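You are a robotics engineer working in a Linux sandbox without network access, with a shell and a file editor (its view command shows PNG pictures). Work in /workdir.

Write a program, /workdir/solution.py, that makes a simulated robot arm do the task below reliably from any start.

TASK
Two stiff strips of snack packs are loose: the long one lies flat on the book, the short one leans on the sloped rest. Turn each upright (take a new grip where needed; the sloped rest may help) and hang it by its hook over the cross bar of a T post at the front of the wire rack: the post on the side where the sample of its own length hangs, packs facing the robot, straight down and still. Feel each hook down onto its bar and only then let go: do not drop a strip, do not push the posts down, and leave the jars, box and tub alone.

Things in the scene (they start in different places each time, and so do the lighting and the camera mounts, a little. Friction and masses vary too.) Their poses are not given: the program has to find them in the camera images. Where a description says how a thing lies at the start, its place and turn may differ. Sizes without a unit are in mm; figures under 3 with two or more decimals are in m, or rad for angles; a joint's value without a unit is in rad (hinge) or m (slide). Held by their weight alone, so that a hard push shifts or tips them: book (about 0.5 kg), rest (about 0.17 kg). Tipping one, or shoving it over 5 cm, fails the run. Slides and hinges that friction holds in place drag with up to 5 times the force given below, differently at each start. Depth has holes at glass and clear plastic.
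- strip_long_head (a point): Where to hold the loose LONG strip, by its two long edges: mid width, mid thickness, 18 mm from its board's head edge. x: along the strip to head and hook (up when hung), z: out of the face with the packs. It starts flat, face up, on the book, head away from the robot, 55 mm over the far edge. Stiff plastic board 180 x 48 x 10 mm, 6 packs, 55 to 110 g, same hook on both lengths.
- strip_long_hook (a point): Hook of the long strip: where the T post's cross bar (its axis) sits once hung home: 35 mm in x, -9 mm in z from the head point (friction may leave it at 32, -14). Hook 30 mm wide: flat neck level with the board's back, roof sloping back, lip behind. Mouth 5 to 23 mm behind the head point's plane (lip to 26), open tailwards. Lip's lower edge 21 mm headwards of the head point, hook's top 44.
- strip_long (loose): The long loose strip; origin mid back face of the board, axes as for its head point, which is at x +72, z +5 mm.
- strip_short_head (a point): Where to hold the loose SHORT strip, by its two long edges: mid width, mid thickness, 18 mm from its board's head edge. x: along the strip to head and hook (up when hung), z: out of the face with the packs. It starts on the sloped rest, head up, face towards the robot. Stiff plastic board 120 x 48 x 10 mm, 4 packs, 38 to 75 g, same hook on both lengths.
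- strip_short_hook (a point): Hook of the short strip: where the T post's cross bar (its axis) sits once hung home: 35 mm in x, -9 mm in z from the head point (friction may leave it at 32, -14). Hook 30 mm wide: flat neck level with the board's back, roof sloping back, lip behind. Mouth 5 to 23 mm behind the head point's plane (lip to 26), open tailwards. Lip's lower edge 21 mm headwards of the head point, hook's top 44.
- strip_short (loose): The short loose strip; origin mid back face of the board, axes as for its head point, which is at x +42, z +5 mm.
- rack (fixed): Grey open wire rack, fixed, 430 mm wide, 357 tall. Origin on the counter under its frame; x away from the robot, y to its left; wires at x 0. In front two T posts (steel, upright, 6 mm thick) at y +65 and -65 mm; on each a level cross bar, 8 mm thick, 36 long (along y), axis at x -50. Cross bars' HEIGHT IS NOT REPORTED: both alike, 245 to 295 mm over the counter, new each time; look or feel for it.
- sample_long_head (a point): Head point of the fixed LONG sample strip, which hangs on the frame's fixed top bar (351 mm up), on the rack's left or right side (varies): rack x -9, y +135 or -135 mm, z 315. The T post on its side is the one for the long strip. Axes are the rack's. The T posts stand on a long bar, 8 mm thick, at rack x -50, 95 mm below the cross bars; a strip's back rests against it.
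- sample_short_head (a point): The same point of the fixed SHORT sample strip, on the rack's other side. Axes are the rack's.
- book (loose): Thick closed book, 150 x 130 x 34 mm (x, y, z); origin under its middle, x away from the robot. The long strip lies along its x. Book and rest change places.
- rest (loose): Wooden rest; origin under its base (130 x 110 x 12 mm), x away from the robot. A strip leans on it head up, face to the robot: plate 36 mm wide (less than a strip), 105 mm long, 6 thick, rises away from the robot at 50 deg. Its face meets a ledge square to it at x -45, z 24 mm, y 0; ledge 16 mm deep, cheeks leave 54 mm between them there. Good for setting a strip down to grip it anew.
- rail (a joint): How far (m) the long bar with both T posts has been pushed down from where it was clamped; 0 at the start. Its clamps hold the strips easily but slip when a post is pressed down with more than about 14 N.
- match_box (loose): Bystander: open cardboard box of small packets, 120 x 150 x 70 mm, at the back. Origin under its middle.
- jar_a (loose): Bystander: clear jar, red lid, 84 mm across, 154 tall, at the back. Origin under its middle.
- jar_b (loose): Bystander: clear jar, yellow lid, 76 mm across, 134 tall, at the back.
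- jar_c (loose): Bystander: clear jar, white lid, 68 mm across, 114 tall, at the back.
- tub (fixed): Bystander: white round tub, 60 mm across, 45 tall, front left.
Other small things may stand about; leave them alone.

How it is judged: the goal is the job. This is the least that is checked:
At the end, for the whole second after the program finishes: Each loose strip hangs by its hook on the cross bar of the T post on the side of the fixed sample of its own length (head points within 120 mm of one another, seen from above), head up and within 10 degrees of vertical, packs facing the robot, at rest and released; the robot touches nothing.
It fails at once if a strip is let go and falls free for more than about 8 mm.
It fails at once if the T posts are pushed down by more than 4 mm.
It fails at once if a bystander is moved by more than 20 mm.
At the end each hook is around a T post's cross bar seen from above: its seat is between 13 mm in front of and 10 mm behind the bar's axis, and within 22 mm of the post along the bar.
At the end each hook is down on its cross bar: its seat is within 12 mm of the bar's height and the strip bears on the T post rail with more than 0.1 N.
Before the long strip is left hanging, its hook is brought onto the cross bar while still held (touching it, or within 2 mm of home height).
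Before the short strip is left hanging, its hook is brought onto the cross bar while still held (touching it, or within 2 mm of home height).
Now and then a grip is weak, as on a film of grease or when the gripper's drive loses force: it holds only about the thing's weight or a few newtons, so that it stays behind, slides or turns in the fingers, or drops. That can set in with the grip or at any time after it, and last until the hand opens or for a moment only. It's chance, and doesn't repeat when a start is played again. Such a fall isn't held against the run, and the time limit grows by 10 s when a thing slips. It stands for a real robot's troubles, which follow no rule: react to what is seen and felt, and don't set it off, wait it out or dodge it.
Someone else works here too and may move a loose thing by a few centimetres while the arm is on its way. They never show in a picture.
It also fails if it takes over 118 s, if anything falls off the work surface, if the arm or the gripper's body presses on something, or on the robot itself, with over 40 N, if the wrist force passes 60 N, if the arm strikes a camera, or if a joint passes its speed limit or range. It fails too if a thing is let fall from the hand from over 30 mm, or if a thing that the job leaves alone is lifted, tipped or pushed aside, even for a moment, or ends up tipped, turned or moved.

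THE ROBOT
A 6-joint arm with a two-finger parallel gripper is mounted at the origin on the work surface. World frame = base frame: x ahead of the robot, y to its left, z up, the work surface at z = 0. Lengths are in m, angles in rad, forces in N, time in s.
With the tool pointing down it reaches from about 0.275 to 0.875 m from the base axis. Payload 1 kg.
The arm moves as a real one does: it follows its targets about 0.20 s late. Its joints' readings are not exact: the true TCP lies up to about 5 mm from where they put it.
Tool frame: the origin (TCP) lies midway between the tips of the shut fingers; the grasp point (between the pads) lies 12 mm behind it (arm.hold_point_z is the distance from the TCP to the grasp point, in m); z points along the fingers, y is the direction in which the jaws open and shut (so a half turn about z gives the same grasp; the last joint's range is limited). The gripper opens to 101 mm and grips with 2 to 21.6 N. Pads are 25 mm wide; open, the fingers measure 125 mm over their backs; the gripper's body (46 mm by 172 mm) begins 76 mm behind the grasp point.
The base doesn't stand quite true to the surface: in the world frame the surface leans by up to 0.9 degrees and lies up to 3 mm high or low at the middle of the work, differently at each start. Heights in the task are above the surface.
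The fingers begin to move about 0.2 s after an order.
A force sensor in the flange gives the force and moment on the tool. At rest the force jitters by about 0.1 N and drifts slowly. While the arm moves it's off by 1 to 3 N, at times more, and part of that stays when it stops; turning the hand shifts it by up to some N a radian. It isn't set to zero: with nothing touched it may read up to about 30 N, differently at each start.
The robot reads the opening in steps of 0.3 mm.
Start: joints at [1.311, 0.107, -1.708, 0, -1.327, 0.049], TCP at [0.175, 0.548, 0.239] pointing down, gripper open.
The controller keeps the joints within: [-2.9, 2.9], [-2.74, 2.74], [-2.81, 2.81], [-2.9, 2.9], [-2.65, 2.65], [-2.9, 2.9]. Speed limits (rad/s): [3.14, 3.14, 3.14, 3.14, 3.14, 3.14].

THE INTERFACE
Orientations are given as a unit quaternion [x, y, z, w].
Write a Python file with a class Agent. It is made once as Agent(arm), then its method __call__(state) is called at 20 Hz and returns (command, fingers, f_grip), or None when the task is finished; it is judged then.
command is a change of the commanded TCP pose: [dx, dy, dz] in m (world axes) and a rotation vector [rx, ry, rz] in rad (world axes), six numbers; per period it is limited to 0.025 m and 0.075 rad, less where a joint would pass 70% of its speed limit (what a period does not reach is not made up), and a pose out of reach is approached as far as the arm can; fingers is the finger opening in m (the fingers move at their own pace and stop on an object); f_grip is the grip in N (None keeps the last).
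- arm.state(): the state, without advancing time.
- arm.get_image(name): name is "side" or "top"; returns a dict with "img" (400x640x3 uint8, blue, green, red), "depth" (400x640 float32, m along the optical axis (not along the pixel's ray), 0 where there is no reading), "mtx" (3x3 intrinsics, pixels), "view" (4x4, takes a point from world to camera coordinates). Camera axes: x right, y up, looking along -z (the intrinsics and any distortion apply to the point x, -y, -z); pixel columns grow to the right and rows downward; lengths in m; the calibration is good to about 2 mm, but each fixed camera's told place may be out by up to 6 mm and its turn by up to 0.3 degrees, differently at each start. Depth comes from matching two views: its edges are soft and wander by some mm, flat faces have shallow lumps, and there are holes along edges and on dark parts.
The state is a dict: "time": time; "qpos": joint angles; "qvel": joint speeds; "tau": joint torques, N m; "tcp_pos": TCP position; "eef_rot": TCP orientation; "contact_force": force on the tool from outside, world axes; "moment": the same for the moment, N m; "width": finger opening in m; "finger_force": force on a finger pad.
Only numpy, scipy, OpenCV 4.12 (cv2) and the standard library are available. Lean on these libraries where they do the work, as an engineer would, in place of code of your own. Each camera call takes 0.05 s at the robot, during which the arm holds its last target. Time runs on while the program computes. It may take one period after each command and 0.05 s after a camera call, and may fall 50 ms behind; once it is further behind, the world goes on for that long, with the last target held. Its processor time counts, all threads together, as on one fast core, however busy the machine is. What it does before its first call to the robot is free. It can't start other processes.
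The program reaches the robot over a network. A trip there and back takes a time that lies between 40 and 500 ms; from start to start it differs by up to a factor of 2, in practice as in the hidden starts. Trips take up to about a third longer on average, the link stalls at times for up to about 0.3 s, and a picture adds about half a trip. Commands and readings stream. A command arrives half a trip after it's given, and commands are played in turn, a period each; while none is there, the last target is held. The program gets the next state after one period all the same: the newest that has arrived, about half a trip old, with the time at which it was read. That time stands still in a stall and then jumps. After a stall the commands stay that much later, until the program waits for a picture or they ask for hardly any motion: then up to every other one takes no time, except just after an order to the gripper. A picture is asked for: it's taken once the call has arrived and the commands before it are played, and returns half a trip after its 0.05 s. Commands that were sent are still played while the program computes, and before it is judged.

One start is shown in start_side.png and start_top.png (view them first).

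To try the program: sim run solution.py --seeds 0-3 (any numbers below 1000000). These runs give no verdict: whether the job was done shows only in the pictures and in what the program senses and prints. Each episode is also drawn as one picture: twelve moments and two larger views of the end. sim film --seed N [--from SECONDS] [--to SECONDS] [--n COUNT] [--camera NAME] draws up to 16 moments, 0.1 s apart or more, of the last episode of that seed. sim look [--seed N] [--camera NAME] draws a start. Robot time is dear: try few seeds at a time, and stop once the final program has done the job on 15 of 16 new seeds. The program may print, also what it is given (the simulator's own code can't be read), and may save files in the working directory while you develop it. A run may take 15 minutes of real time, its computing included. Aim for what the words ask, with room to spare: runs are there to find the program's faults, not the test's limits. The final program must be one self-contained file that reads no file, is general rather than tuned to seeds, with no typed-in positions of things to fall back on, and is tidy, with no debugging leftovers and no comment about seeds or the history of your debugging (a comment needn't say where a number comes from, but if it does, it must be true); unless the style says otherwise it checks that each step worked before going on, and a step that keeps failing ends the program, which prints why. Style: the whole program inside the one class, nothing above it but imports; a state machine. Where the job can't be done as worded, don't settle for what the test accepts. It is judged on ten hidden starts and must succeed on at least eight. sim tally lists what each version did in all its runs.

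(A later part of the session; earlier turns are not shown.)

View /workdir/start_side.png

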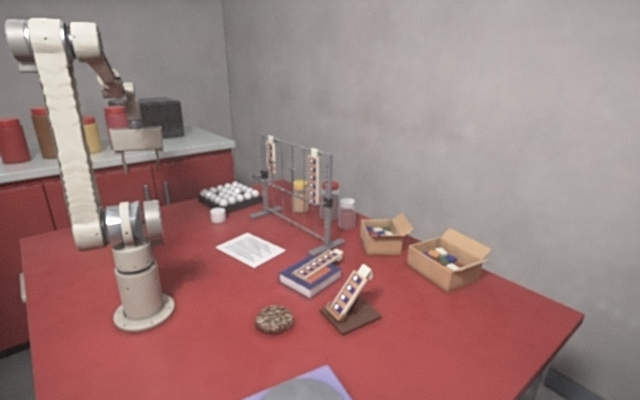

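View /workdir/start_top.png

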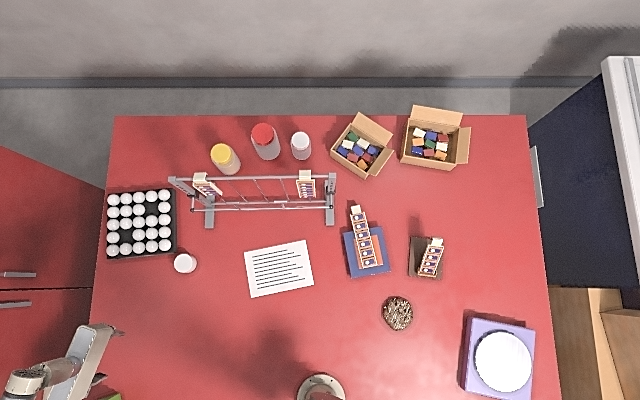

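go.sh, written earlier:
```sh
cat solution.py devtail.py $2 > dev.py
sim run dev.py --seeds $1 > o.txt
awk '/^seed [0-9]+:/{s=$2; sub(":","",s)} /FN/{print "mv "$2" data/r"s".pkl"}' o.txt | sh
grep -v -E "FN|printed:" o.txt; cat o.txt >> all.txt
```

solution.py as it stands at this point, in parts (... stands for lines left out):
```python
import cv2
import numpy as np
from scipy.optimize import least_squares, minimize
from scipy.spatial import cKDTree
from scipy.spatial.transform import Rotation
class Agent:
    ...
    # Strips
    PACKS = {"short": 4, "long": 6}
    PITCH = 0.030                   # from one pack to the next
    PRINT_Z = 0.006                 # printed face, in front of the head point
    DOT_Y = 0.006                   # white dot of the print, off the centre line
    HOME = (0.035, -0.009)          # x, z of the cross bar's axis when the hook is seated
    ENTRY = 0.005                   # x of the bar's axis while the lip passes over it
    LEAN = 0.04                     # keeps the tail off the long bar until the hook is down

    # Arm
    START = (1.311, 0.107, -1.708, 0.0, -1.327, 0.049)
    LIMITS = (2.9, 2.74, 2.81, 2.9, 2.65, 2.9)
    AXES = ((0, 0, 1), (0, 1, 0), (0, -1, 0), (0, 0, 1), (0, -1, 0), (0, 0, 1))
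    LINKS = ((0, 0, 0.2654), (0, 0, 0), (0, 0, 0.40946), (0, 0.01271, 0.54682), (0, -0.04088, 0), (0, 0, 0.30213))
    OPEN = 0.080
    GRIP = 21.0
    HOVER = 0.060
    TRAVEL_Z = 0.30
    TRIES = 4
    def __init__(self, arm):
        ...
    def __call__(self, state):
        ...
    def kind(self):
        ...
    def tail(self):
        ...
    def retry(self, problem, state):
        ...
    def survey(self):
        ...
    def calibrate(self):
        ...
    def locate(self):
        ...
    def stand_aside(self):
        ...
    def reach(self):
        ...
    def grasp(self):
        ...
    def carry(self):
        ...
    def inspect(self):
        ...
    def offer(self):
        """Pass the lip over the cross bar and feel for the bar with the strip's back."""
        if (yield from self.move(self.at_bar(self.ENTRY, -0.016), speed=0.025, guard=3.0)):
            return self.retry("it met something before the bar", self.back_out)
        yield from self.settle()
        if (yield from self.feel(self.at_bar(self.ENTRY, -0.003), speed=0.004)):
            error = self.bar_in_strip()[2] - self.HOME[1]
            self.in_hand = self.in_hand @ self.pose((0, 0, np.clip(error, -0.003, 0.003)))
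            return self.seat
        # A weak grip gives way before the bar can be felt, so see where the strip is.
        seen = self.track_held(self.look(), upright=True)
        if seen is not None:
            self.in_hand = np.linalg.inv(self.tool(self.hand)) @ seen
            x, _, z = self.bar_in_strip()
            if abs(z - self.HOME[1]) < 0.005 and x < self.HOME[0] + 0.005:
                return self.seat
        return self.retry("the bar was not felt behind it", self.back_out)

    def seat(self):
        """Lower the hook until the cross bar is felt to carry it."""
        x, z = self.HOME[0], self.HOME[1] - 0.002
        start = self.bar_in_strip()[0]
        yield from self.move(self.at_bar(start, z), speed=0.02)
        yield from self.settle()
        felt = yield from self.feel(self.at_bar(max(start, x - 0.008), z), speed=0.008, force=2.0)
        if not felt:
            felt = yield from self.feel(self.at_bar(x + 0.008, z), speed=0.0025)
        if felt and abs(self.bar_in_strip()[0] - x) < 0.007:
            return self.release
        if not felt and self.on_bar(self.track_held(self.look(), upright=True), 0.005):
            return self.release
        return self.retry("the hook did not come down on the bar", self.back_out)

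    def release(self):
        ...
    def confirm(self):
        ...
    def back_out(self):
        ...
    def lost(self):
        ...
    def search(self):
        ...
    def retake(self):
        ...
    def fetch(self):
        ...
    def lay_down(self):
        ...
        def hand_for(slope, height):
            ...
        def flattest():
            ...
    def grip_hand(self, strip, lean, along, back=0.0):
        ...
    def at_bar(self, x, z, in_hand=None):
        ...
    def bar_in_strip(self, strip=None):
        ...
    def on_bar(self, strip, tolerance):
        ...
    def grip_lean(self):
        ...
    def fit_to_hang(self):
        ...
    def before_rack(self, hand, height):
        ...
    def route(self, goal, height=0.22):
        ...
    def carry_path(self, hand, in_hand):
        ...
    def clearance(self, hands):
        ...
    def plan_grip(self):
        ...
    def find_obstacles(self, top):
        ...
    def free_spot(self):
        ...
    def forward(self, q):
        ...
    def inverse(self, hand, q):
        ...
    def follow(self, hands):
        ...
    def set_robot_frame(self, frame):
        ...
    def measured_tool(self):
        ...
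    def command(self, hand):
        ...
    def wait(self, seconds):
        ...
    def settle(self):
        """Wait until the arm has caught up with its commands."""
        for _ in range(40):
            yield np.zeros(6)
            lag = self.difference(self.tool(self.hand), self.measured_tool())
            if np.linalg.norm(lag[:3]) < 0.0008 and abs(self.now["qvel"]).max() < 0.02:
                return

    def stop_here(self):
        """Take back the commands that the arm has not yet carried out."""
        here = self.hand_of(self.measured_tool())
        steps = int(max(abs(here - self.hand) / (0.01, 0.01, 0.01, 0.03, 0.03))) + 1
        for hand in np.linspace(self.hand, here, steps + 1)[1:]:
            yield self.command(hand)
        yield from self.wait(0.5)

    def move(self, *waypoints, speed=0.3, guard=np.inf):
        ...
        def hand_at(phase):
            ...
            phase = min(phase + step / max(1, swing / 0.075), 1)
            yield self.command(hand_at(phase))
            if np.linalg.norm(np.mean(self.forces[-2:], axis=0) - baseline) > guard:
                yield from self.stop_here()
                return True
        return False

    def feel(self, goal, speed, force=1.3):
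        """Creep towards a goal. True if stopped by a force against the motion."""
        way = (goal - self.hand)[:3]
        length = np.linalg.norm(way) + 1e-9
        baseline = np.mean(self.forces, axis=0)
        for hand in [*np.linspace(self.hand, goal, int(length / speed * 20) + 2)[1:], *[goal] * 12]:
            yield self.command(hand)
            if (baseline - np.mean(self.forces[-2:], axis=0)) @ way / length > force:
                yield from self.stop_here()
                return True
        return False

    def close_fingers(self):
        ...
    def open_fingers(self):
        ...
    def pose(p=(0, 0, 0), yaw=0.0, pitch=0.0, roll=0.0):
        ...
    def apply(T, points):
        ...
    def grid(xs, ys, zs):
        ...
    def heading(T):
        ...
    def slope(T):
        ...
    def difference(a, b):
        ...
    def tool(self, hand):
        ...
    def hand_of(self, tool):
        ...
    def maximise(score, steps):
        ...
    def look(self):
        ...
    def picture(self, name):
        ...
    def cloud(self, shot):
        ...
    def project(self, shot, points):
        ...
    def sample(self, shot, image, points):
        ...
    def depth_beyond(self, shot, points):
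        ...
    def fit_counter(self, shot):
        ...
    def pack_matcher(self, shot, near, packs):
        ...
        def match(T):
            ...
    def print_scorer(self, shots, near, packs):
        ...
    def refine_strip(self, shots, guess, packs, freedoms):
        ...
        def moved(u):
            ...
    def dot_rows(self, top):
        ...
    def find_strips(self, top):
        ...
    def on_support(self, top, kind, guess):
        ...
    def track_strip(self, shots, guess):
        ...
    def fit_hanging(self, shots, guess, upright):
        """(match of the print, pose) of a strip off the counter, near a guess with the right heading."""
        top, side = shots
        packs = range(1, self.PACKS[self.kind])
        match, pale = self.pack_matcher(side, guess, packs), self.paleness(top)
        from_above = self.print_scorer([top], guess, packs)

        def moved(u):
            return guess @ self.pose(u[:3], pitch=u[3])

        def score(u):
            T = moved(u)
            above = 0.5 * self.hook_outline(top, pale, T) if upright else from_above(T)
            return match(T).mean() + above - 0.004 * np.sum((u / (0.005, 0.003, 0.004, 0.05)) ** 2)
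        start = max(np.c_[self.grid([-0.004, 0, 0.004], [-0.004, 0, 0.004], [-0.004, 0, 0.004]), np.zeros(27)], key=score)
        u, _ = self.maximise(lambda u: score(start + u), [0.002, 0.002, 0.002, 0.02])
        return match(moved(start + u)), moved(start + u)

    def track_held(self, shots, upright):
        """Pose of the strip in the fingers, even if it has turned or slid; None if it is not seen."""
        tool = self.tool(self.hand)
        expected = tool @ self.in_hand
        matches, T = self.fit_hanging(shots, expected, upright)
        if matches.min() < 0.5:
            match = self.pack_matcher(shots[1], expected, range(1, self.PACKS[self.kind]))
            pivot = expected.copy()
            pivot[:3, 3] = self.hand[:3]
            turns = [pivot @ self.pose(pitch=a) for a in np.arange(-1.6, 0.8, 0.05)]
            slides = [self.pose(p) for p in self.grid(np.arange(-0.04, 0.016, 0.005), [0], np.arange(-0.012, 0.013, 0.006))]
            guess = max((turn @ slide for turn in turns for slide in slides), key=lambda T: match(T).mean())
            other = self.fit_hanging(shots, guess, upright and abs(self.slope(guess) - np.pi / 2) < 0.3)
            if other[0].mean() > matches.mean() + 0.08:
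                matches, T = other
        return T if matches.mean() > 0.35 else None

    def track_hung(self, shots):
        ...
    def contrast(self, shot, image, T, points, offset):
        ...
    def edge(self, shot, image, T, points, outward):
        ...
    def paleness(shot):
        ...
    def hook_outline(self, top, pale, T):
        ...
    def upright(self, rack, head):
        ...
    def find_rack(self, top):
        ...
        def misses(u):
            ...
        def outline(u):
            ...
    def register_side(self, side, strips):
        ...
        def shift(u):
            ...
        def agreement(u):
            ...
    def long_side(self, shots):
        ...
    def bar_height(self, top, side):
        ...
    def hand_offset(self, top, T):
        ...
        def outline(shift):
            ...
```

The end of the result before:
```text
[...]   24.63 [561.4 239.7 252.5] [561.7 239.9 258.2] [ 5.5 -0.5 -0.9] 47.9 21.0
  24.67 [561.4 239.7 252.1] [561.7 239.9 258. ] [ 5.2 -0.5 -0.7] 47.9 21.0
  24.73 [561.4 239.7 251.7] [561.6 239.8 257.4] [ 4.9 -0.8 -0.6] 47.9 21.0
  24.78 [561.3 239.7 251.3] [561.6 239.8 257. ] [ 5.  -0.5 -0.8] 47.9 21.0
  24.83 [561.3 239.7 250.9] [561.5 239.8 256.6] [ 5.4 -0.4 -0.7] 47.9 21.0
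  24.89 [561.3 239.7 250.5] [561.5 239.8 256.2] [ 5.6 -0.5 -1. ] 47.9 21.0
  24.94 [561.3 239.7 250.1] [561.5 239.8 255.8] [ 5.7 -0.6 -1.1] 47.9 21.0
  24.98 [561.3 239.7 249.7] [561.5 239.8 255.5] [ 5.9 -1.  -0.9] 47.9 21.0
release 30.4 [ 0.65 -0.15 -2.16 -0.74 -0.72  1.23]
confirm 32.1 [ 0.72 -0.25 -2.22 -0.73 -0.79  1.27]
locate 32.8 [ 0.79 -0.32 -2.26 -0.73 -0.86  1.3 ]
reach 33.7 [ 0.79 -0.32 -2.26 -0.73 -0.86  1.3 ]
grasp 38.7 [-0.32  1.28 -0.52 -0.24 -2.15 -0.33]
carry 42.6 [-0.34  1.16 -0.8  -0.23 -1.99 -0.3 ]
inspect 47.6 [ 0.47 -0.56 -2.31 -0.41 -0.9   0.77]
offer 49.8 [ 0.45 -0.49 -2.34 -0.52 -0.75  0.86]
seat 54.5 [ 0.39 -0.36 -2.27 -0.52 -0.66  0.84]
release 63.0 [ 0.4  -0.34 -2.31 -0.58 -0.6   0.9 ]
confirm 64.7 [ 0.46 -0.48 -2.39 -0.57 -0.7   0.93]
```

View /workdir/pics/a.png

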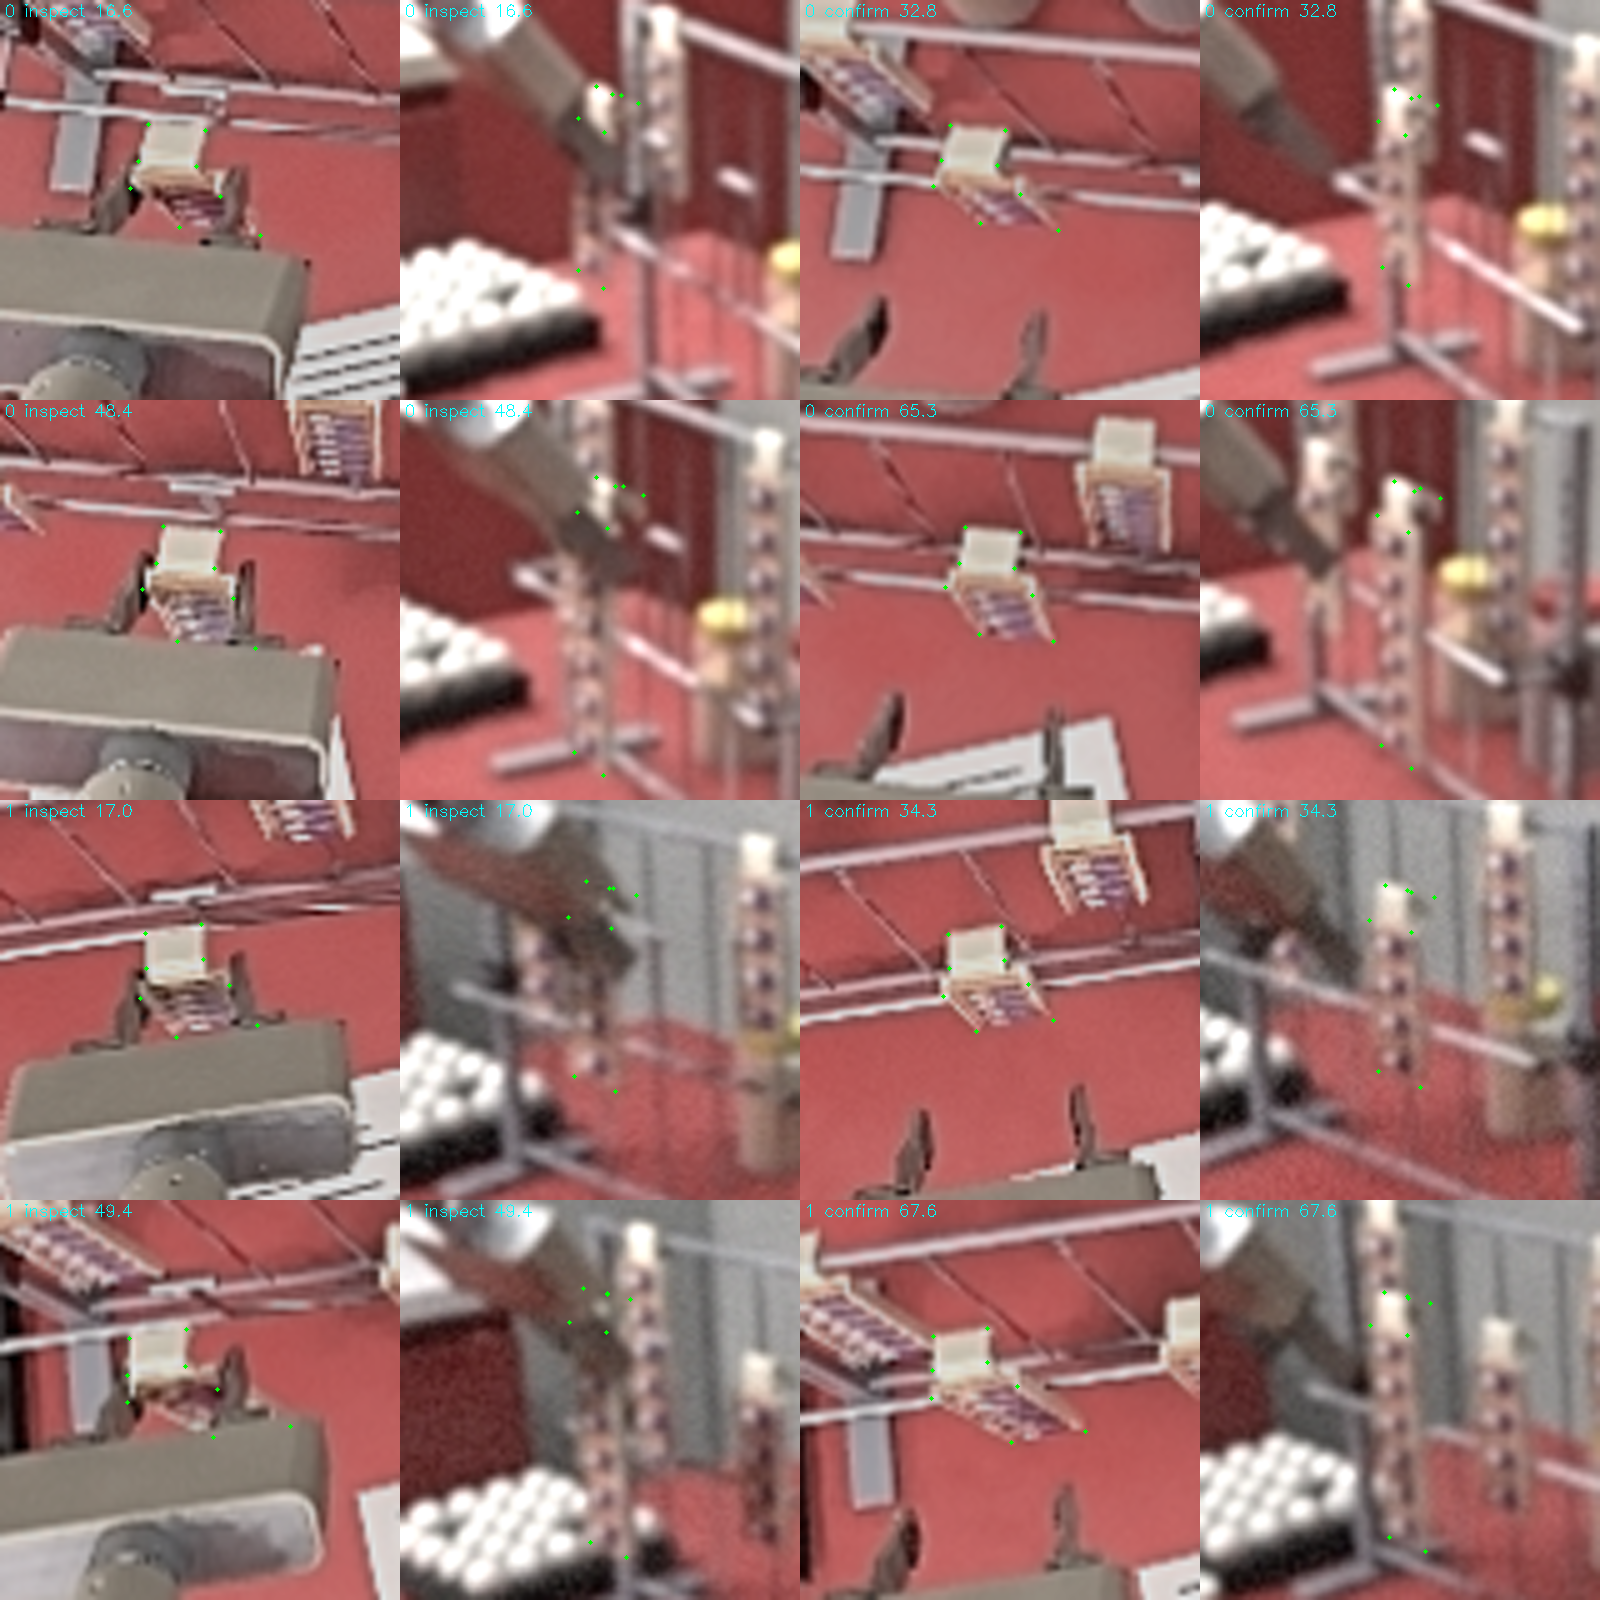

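```bash
cd /workdir; cat > ed.py <<'E'
s=open('solution.py').read()
def rep(a,b):
    global s
    assert s.count(a)==1,(s.count(a),a)
    s=s.replace(a,b)
def fn(name,new):
    global s
    import re
    a=s.index(f'    def {name}(');m=re.search(r'\n    (def |@static|# ---)',s[a:]);b=a+m.start()+1 if m else len(s)
    s=s[:a]+(new.strip('\n')+'\n\n' if new else '')+s[b:]
def done(): open('solution.py','w').write(s.rstrip('\n')+'\n')
E
python3 - <<'E'
from ed import *
rep('''    def stop_here(self):
        """Take back the commands that the arm has not yet carried out."""
        here = self.hand_of(self.measured_tool())''','''    def stop_here(self, recoil=(0, 0, 0)):
        """Take back the commands that the arm has not yet carried out."""
        here = self.hand_of(self.measured_tool()) + np.r_[recoil, 0, 0]''')
rep("force=1.3):","force=1.3, recoil=0.0):")
rep('''length > force:
                yield from self.stop_here()''','''length > force:
                yield from self.stop_here(-recoil * way / length)''')
rep('''speed=0.004)):
            error = self.bar_in_strip()[2] - self.HOME[1]
            self.in_hand = self.in_hand @ self.pose((0, 0, np.clip(error, -0.003, 0.003)))''','''speed=0.004, recoil=self.GAP)):
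            error = self.bar_in_strip()[2] + self.GAP - self.HOME[1]
            self.in_hand = self.in_hand @ self.pose((0, 0, np.clip(error, -0.004, 0.006)))''')
rep("x, z = self.HOME[0], self.HOME[1] - 0.002","x, z = self.HOME[0], self.HOME[1] - self.GAP")
rep("    LEAN = 0.04 ","    GAP = 0.002                     # between the bar and the strip's back on the way down\n    LEAN = 0.04 ")
rep('''        start = max(np.c_[self.grid([-0.004, 0, 0.004], [-0.004, 0, 0.004], [-0.004, 0, 0.004]), np.zeros(27)], key=score)''','''        near = np.linspace(-0.008, 0.008, 5)
        start = max((np.r_[shift, 0] for shift in self.grid(near, near, near)), key=score)''')
rep("matches.min() < 0.5:","matches.min() < 0.3 or matches.mean() < 0.5:")
done()
E
time bash go.sh 2-9 | grep -v "feel False .*27\."
```

```text
seed 2: ran (90.08 s, 0.88 s of it while the program computed)
  peaks (forces smoothed over 0.04 s; joint_speed as a share of its limit): {'wrist_N': 8.15, 'joint_speed': 0.47}
          offset [ 0.007 -0.001  0.002] rack [0.571 0.195] -0.1 [-0.05  -0.065  0.259]
    4.2 locate w=99.9 ff=0.0
          plan [ 0.838 -0.003  1.   ] [ 0.468 -0.194  0.105] yaw -0.06 slope 0.87 cpu 0.06
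    12.2 carry w=47.9 ff=21.0
    16.5 inspect w=47.9 ff=21.0
          fit [0.48 0.44 0.36] [3.2 3.7 1.5] turn 0.2 hook 0.69 slope 87.9
          fit [0.46 0.42 0.39] [-3.   3.4  2. ] turn 3.1 hook 0.69 slope 87.9
          feel True [  5.3  -0.  -12.3] peak [-8.  -0.   2.5] end [-1.7 -0.  -0.1]
          feel True [ 35.5  -0.5 -10.5] peak [1.5 0.  2.9] end [1.4 0.3 2.6]
    33.8 confirm w=80.0 ff=0.0
          fit [0.54 0.45 0.31] [-3.9  0.6  0.7] turn 0.9 hook 0.63 slope 90.9
    The short strip hangs on its post.
    34.4 locate w=80.0 ff=0.0
          plan [ 0.838 -0.003  1.   ] [ 0.543 -0.429  0.039] yaw -0.25 slope -0.00 cpu 0.06
    44.8 carry w=47.9 ff=5.1
    45.8 lost w=17.4 ff=0.0
    long strip: it slipped out of the fingers; trying again.
          fit [ 0.32 -0.08  0.29  0.32  0.36] [-4.4 -3.4 13.6] turn 2.0 hook 0.17 slope 92.0
    48.4 locate w=80.0 ff=0.0
    long strip: it is not seen lying face up; trying again.
    49.3 stand_aside w=80.0 ff=0.0
    54.2 locate w=80.0 ff=0.0
          plan [ 0.838 -0.003  1.   ] [ 0.541 -0.432  0.04 ] yaw -0.24 slope -0.00 cpu 0.06
    64.9 carry w=48.1 ff=20.8
    70.9 inspect w=48.1 ff=20.8
          fit [0.65 0.46 0.49 0.55 0.54] [6.5 1.6 1.9] turn -0.6 hook 0.73 slope 87.1
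          feel True [  5.2   0.  -12.9] peak [-7.9  0.8  2.2] end [-1.3 -0.3 -0.9]
          feel True [ 33.9  -0.5 -10.5] peak [ 1.2 -0.1  3. ] end [1.3 0.2 2.9]
    87.0 confirm w=80.0 ff=0.0
          fit [0.58 0.55 0.49 0.5  0.63] [-3.6  1.6 -0.1] turn 0.7 hook 0.68 slope 90.7
    The long strip hangs on its post.
seed 3: ran (72.18 s, 1.0 s of it while the program computed)
  peaks (forces smoothed over 0.04 s; joint_speed as a share of its limit): {'wrist_N': 5.74, 'joint_speed': 0.37}
          offset [ 0.004 -0.004  0.007] rack [0.657 0.165] 0.01 [-0.05  -0.065  0.273]
    3.8 locate w=99.9 ff=0.0
          plan [ 0.838 -0.003  1.   ] [ 0.459 -0.425  0.106] yaw 0.01 slope 0.87 cpu 0.08
    10.9 carry w=47.9 ff=20.9
    16.2 inspect w=47.9 ff=20.9
          fit [0.57 0.4  0.42] [ 1.5  1.1 -0.5] turn 0.3 hook 0.59 slope 88.0
          fit [0.57 0.4  0.43] [-0.3  0.9 -0.5] turn 0.4 hook 0.59 slope 88.1
          feel True [  5.3  -0.  -13.7] peak [-5.9 -0.2  1.7] end [-0.8  0.3 -0. ]
          feel True [ 36.   -0.4 -10.5] peak [ 1.  -0.5  2.6] end [ 1.  -0.3  2. ]
    32.2 confirm w=80.0 ff=0.0
          fit [0.74 0.63 0.57] [-1.7 -0.1  2.7] turn 1.9 hook 0.42 slope 91.9
    The short strip hangs on its post.
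    32.7 locate w=80.0 ff=0.0
          plan [ 0.838 -0.003  1.   ] [ 0.578 -0.245  0.038] yaw -0.32 slope -0.01 cpu 0.08
    long strip: it has been moved; trying again.
    38.3 locate w=80.0 ff=0.0
    long strip: it is not seen lying face up; trying again.
    38.9 stand_aside w=80.0 ff=0.0
    43.2 locate w=80.0 ff=0.0
          plan [ 0.838 -0.003  1.   ] [ 0.578 -0.245  0.038] yaw -0.32 slope -0.01 cpu 0.04
    long strip: it has been moved; trying again.
    48.9 locate w=80.0 ff=0.0
    long strip: it is not seen lying face up; trying again.
    49.5 stand_aside w=80.0 ff=0.0
    53.9 locate w=80.0 ff=0.0
          plan [ 0.733 -0.003  1.   ] [ 0.578 -0.245  0.038] yaw -0.32 slope -0.01 cpu 0.10
    long strip: it has been moved; trying again.
    59.6 locate w=80.0 ff=0.0
    long strip: it is not seen lying face up; trying again.
    60.3 stand_aside w=80.0 ff=0.0
    64.4 locate w=80.0 ff=0.0
          plan [ 0.733 -0.003  1.   ] [ 0.578 -0.245  0.038] yaw -0.32 slope -0.01 cpu 0.08
    Stopping at the long strip: it has been moved, 4 times.
seed 4: stopped at 118.01 s: out of time (118.01 s, 2.02 s of it while the program computed)
  peaks (forces smoothed over 0.04 s; joint_speed as a share of its limit): {'wrist_N': 4.79, 'joint_speed': 0.48}
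          offset [ 0.002  0.002 -0.004] rack [0.589 0.218] -0.11 [-0.05   0.065  0.289]
    4.0 locate w=99.9 ff=0.0
          plan [ 0.838 -0.003  1.   ] [ 0.459 -0.309  0.106] yaw -0.03 slope 0.87 cpu 0.05
    11.1 carry w=47.9 ff=21.0
    15.4 inspect w=47.9 ff=21.0
          fit [0.25 0.64 0.54] [ 4.   1.3 -0.7] turn -0.8 hook 0.70 slope 86.9
          fit [0.63 0.54 0.51] [-4.5  6.7 -4.8] turn -2.7 hook 0.65 slope 85.0
          feel False [ 5.  0. -3.] peak [1.2 0.5 0. ] end [-0.7  0.4  0.2]
          fit [0.75 0.46 0.17] [-1.1 -0.4  0.4] turn -1.5 hook 0.63 slope 86.2
          fit [0.75 0.46 0.17] [-0.3  6.1 -5.5] turn -1.6 hook 0.62 slope 86.1
    short strip: the bar was not felt behind it; trying again.
    25.7 inspect w=47.9 ff=21.0
          fit [0.53 0.47 0.34] [0.4 0.5 1.1] turn 0.1 hook 0.69 slope 87.8
          fit [0.53 0.47 0.34] [ 0.6  6.6 -0.2] turn 2.8 hook 0.69 slope 87.7
          feel True [ 5.2  0.  -6.7] peak [-4.6  0.6  1. ] end [-0.9 -0.  -0.4]
          feel False [ 43.   0. -11.] peak [-0.2 -0.3 -1. ] end [-0.1 -0.3  0.3]
          fit [0.47 0.49 0.49] [ 0.4  0.1 -4.9] turn 0.6 hook 0.62 slope 88.3
          fit [0.46 0.49 0.51] [ 1.6  1.5 -0.8] turn -0.4 hook 0.67 slope 90.1
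    short strip: the hook did not come down on the bar; trying again.
    48.3 inspect w=47.9 ff=21.0
          fit [0.56 0.51 0.16] [ 0.3 -0.  -4.9] turn 3.3 hook 0.67 slope 91.0
          fit [0.36 0.52 0.58] [-1.7  1.  -0.5] turn 0.4 hook 0.73 slope 90.9
          feel True [ 5.  -0.  -6.2] peak [-4.3  0.5  1.7] end [-0.2 -0.4  0. ]
          feel False [ 43.  -0. -11.] peak [-0.5 -0.7 -0.4] end [ 0.  -0.1 -0.3]
          fit [0.65 0.66 0.5 ] [-0.3  0.3 -5.7] turn -2.0 hook 0.55 slope 85.7
    short strip: the hook did not come down on the bar; trying again.
    70.5 inspect w=47.9 ff=21.0
          fit [0.62 0.52 0.24] [ 0.4 -0.2 -5.2] turn -3.5 hook 0.53 slope 84.2
          fit [0.38 0.62 0.55] [-2.6  1.4 -0.4] turn 0.3 hook 0.60 slope 88.1
          feel True [ 5.1  0.  -5.7] peak [-2.8  0.   0.9] end [-0.1 -0.1  0.3]
          feel False [ 43.  -0. -11.] peak [-0.1  0.3  0.8] end [0.3 0.3 0.1]
          fit [0.49 0.48 0.47] [-0.1  0.3 -5. ] turn 1.4 hook 0.62 slope 89.1
          fit [0.5  0.48 0.47] [-4.4  6.5 -4.5] turn -1.7 hook 0.62 slope 88.9
    short strip: the hook did not come down on the bar; trying again.
    93.1 inspect w=47.9 ff=21.0
          fit [0.51 0.48 0.17] [ 0.2 -0.3 -4.8] turn 3.4 hook 0.65 slope 91.1
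          fit [0.43 0.48 0.57] [-1.8  1.  -0.8] turn 0.4 hook 0.71 slope 91.0
          feel True [  4.9  -0.  -10.2] peak [-3.5  0.4  1. ] end [-0.1  0.1  0.1]
          feel True [ 35.3  -0.5 -10.6] peak [ 1.1 -0.1  2.3] end [1.  0.2 2. ]
    109.8 confirm w=80.0 ff=0.0
          fit [0.5  0.38 0.5 ] [-2.9 -0.2 -0.3] turn -0.7 hook 0.62 slope 89.3
    The short strip hangs on its post.
    110.4 locate w=80.0 ff=0.0
          plan [ 0.838 -0.003  1.   ] [ 0.574 -0.13   0.038] yaw 0.05 slope -0.01 cpu 0.07
seed 5: ran (67.9 s, 0.42 s of it while the program computed)
  peaks (forces smoothed over 0.04 s; joint_speed as a share of its limit): {'wrist_N': 7.78, 'joint_speed': 0.43}
          offset [0.003 0.001 0.   ] rack [0.613 0.219] -0.06 [-0.05  -0.065  0.268]
    4.0 locate w=99.9 ff=0.0
          plan [ 0.838 -0.003  1.   ] [ 0.498 -0.136  0.105] yaw 0.04 slope 0.88 cpu 0.08
    11.4 carry w=47.9 ff=21.0
    15.4 inspect w=47.9 ff=21.0
          fit [0.5  0.54 0.61] [2.5 0.3 0.2] turn -3.1 hook 0.62 slope 84.6
          feel True [  5.4  -0.1 -11.1] peak [-7.   0.1  1.9] end [-1.1 -0.2 -0.2]
          feel True [ 34.3  -0.5 -10.5] peak [ 0.6 -0.5  3.2] end [1. 0. 3.]
    31.8 confirm w=80.0 ff=0.0
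          fit [0.56 0.7  0.49] [-2.4  0.1 -0.1] turn 0.3 hook 0.68 slope 90.3
    The short strip hangs on its post.
    32.4 locate w=80.0 ff=0.0
          plan [ 0.838 -0.003  1.   ] [ 0.534 -0.418  0.039] yaw -0.05 slope -0.00 cpu 0.04
    42.7 carry w=47.9 ff=20.9
    48.7 inspect w=47.9 ff=20.9
          fit [0.54 0.75 0.71 0.71 0.67] [ 8.  -1.   3.4] turn -0.9 hook 0.61 slope 86.9
          feel True [  5.3   0.  -11.5] peak [-6.9  0.6  1.9] end [-6.9  0.6  1.9]
          feel True [ 33.8  -0.5 -10.5] peak [ 1.4 -0.3  2.8] end [ 1.4 -0.   2.7]
    65.1 confirm w=80.0 ff=0.0
          fit [0.63 0.62 0.57 0.7  0.6 ] [-1.1  0.2 -0.4] turn 0.4 hook 0.72 slope 90.4
    The long strip hangs on its post.
seed 6: ran (67.39 s, 0.66 s of it while the program computed)
  peaks (forces smoothed over 0.04 s; joint_speed as a share of its limit): {'wrist_N': 8.24, 'joint_speed': 0.47}
          offset [0.004 0.001 0.004] rack [0.59  0.197] -0.03 [-0.05  -0.065  0.282]
    4.3 locate w=99.9 ff=0.0
          plan [ 0.838 -0.003  1.   ] [ 0.541 -0.137  0.105] yaw 0.20 slope 0.88 cpu 0.04
    11.4 carry w=47.9 ff=20.9
    15.5 inspect w=47.9 ff=20.9
          fit [0.51 0.47 0.46] [ 4.8 -3.2  4.3] turn -1.2 hook 0.55 slope 86.5
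          fit [0.51 0.43 0.45] [ 0.6  3.7 -2.8] turn 0.9 hook 0.36 slope 100.1
          feel True [  5.1  -0.1 -12. ] peak [-8.1  0.1  2.3] end [-4.1  0.2  0.2]
          feel True [ 33.7  -0.4 -10.6] peak [ 0.7 -0.6  2.9] end [0.9 0.  2.5]
    31.8 confirm w=80.0 ff=0.0
          fit [0.55 0.66 0.46] [-1.8  1.  -0.8] turn -1.2 hook 0.56 slope 88.8
    The short strip hangs on its post.
    32.4 locate w=80.0 ff=0.0
          plan [ 0.838 -0.003  1.   ] [ 0.574 -0.363  0.038] yaw 0.08 slope -0.01 cpu 0.06
    42.3 carry w=47.9 ff=21.0
    47.9 inspect w=47.9 ff=20.9
          fit [0.59 0.57 0.65 0.63 0.6 ] [10.3 -2.6  4.7] turn -0.1 hook 0.56 slope 87.6
          feel True [  5.2   0.1 -10. ] peak [-6.   0.6  2.1] end [-0.8 -0.1 -0.1]
          feel True [ 34.7  -0.5 -10.4] peak [0.9 0.  2.9] end [1.4 0.1 2.6]
    64.7 confirm w=80.0 ff=0.0
          fit [0.56 0.59 0.49 0.55 0.61] [-0.8  0.3 -1.1] turn 0.1 hook 0.56 slope 90.1
    The long strip hangs on its post.
seed 7: ran (69.73 s, 0.79 s of it while the program computed)
  peaks (forces smoothed over 0.04 s; joint_speed as a share of its limit): {'wrist_N': 7.28, 'joint_speed': 0.41}
          offset [ 0.005 -0.002  0.003] rack [0.618 0.19 ] -0.06 [-0.05   0.065  0.248]
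    4.4 locate w=99.9 ff=0.0
          plan [ 0.838 -0.003  1.   ] [ 0.567 -0.174  0.105] yaw -0.17 slope 0.87 cpu 0.03
    12.6 carry w=48.1 ff=20.8
    16.1 inspect w=48.1 ff=20.8
          fit [0.53 0.47 0.52] [ 4.4 -0.5  5.4] turn 1.7 hook 0.63 slope 89.4
          feel True [  5.5   0.  -14.6] peak [-6.3  1.1  1.4] end [-2.2  0.5 -0.3]
          feel True [ 33.2  -0.5 -10.4] peak [ 1.1 -0.3  3.2] end [ 1.1 -0.3  3.2]
    32.0 confirm w=80.0 ff=0.0
          fit [0.57 0.54 0.68] [-2.3  1.9  0.7] turn 1.1 hook 0.58 slope 91.1
    The short strip hangs on its post.
    32.6 locate w=80.0 ff=0.0
          plan [ 0.838 -0.003  1.   ] [ 0.578 -0.341  0.038] yaw -0.15 slope -0.01 cpu 0.07
    42.3 carry w=47.9 ff=21.0
    48.6 inspect w=47.9 ff=21.0
          fit [0.51 0.43 0.47 0.57 0.21] [3.9 1.2 5.3] turn 0.2 hook 0.62 slope 87.9
          fit [0.51 0.44 0.47 0.56 0.22] [ 2.7  1.1 -6.8] turn -2.4 hook 0.61 slope 88.1
          feel True [  5.2  -0.  -13.2] peak [-7.2  0.5  1.4] end [-1.9 -0.2 -0.7]
          feel True [ 36.7  -0.5 -10.5] peak [ 1.9 -0.8  3.5] end [ 1.9 -0.8  3.5]
    66.6 confirm w=80.0 ff=0.0
          fit [0.52 0.68 0.48 0.26 0.48] [-2.4  0.1  1.1] turn 0.0 hook 0.60 slope 90.0
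    The long strip hangs on its post.
seed 8: ran (69.95 s, 0.68 s of it while the program computed)
  peaks (forces smoothed over 0.04 s; joint_speed as a share of its limit): {'wrist_N': 5.79, 'joint_speed': 0.42}
          offset [ 0.003 -0.006  0.007] rack [0.578 0.191] 0.06 [-0.05  -0.065  0.271]
    4.1 locate w=99.9 ff=0.0
    short strip: it is not seen lying face up; trying again.
    4.5 stand_aside w=99.9 ff=0.0
    7.3 locate w=99.9 ff=0.0
          plan [ 0.838 -0.003  1.   ] [ 0.488 -0.199  0.105] yaw -0.22 slope 0.87 cpu 0.06
    15.3 carry w=47.9 ff=20.8
    19.4 inspect w=47.9 ff=20.8
          fit [0.36 0.51 0.71] [3.1 0.3 2.8] turn -0.3 hook 0.65 slope 87.4
          feel True [  5.1  -0.1 -12.4] peak [-5.4 -0.6  1.7] end [-0.5 -0.1  0.3]
          feel True [ 34.7  -0.5 -10.5] peak [ 1.  -0.6  2.5] end [ 1.  -0.2  2.6]
    35.2 confirm w=80.0 ff=0.0
          fit [0.71 0.68 0.47] [-1.6  1.   0.5] turn -0.2 hook 0.61 slope 89.8
    The short strip hangs on its post.
    35.7 locate w=80.0 ff=0.0
          plan [ 0.838 -0.003  1.   ] [ 0.54  -0.395  0.039] yaw 0.01 slope -0.00 cpu 0.08
    45.0 carry w=47.9 ff=21.0
    50.8 inspect w=47.9 ff=21.0
          fit [0.57 0.47 0.66 0.69 0.58] [7.7 0.8 3.3] turn 0.1 hook 0.67 slope 87.8
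          feel True [  5.5   0.1 -11. ] peak [-4.6  0.1  1.6] end [ 0.1 -0.1 -0.1]
          feel True [ 36.2  -0.4 -10.4] peak [1.3 0.3 2.1] end [1.3 0.3 2.1]
    67.4 confirm w=80.0 ff=0.0
          fit [0.77 0.66 0.61 0.68 0.57] [-2.3  0.4 -0.5] turn 0.2 hook 0.66 slope 90.2
    The long strip hangs on its post.
seed 9: ran (70.88 s, 0.49 s of it while the program computed)
  peaks (forces smoothed over 0.04 s; joint_speed as a share of its limit): {'wrist_N': 7.92, 'joint_speed': 0.38}
          offset [0.01  0.004 0.006] rack [0.625 0.231] 0.06 [-0.05  -0.065  0.29 ]
    4.3 locate w=99.9 ff=0.0
          plan [ 0.838 -0.003  1.   ] [ 0.502 -0.405  0.106] yaw -0.00 slope 0.88 cpu 0.08
    12.6 carry w=47.9 ff=20.9
    18.1 inspect w=47.9 ff=20.9
          fit [0.68 0.66 0.54] [ 2.8 -1.2  0.5] turn -0.5 hook 0.62 slope 87.2
          feel True [  5.2  -0.  -11.2] peak [-7.5 -0.6  2.8] end [-3.1 -0.4  0.6]
          feel True [ 35.   -0.5 -10.4] peak [ 1.4 -0.7  3. ] end [ 1.6 -0.4  2.8]
    35.4 confirm w=80.0 ff=0.0
          fit [0.66 0.63 0.66] [-0.9  0.3 -0. ] turn -0.2 hook 0.74 slope 89.8
    The short strip hangs on its post.
    36.0 locate w=80.0 ff=0.0
          plan [ 0.838 -0.003  1.   ] [ 0.572 -0.15   0.038] yaw 0.01 slope -0.01 cpu 0.08
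    46.1 carry w=47.9 ff=20.9
    50.7 inspect w=47.9 ff=20.9
          fit [0.62 0.63 0.74 0.66 0.54] [ 5.6 -1.9  5. ] turn -0.6 hook 0.66 slope 87.1
          feel True [  5.2   0.  -11.1] peak [-7.1 -0.1  2.5] end [-1.8 -0.7 -0.3]
          feel True [ 34.1  -0.4 -10.5] peak [ 1.1 -0.   2.6] end [ 1.3 -0.   2.5]
    67.8 confirm w=80.0 ff=0.0
          fit [0.71 0.73 0.73 0.7  0.58] [-1.2  0.7 -0.2] turn -0.2 hook 0.68 slope 89.8
    The long strip hangs on its post.
seed 2 drawn, picture: /workdir/pics/film_26_2.png
seed 3 drawn, picture: /workdir/pics/film_26_3.png
seed 4 drawn, picture: /workdir/pics/film_26_4.png
seed 5 drawn, picture: /workdir/pics/film_26_5.png
seed 6 drawn, picture: /workdir/pics/film_26_6.png
seed 7 drawn, picture: /workdir/pics/film_26_7.png
seed 8 drawn, picture: /workdir/pics/film_26_8.png
seed 9 drawn, picture: /workdir/pics/film_26_9.png
8 run
mv: cannot stat 'data/r_1799188606959762.pkl': No such file or directory

real	3m19.920s
user	0m0.081s
sys	0m0.030s
```

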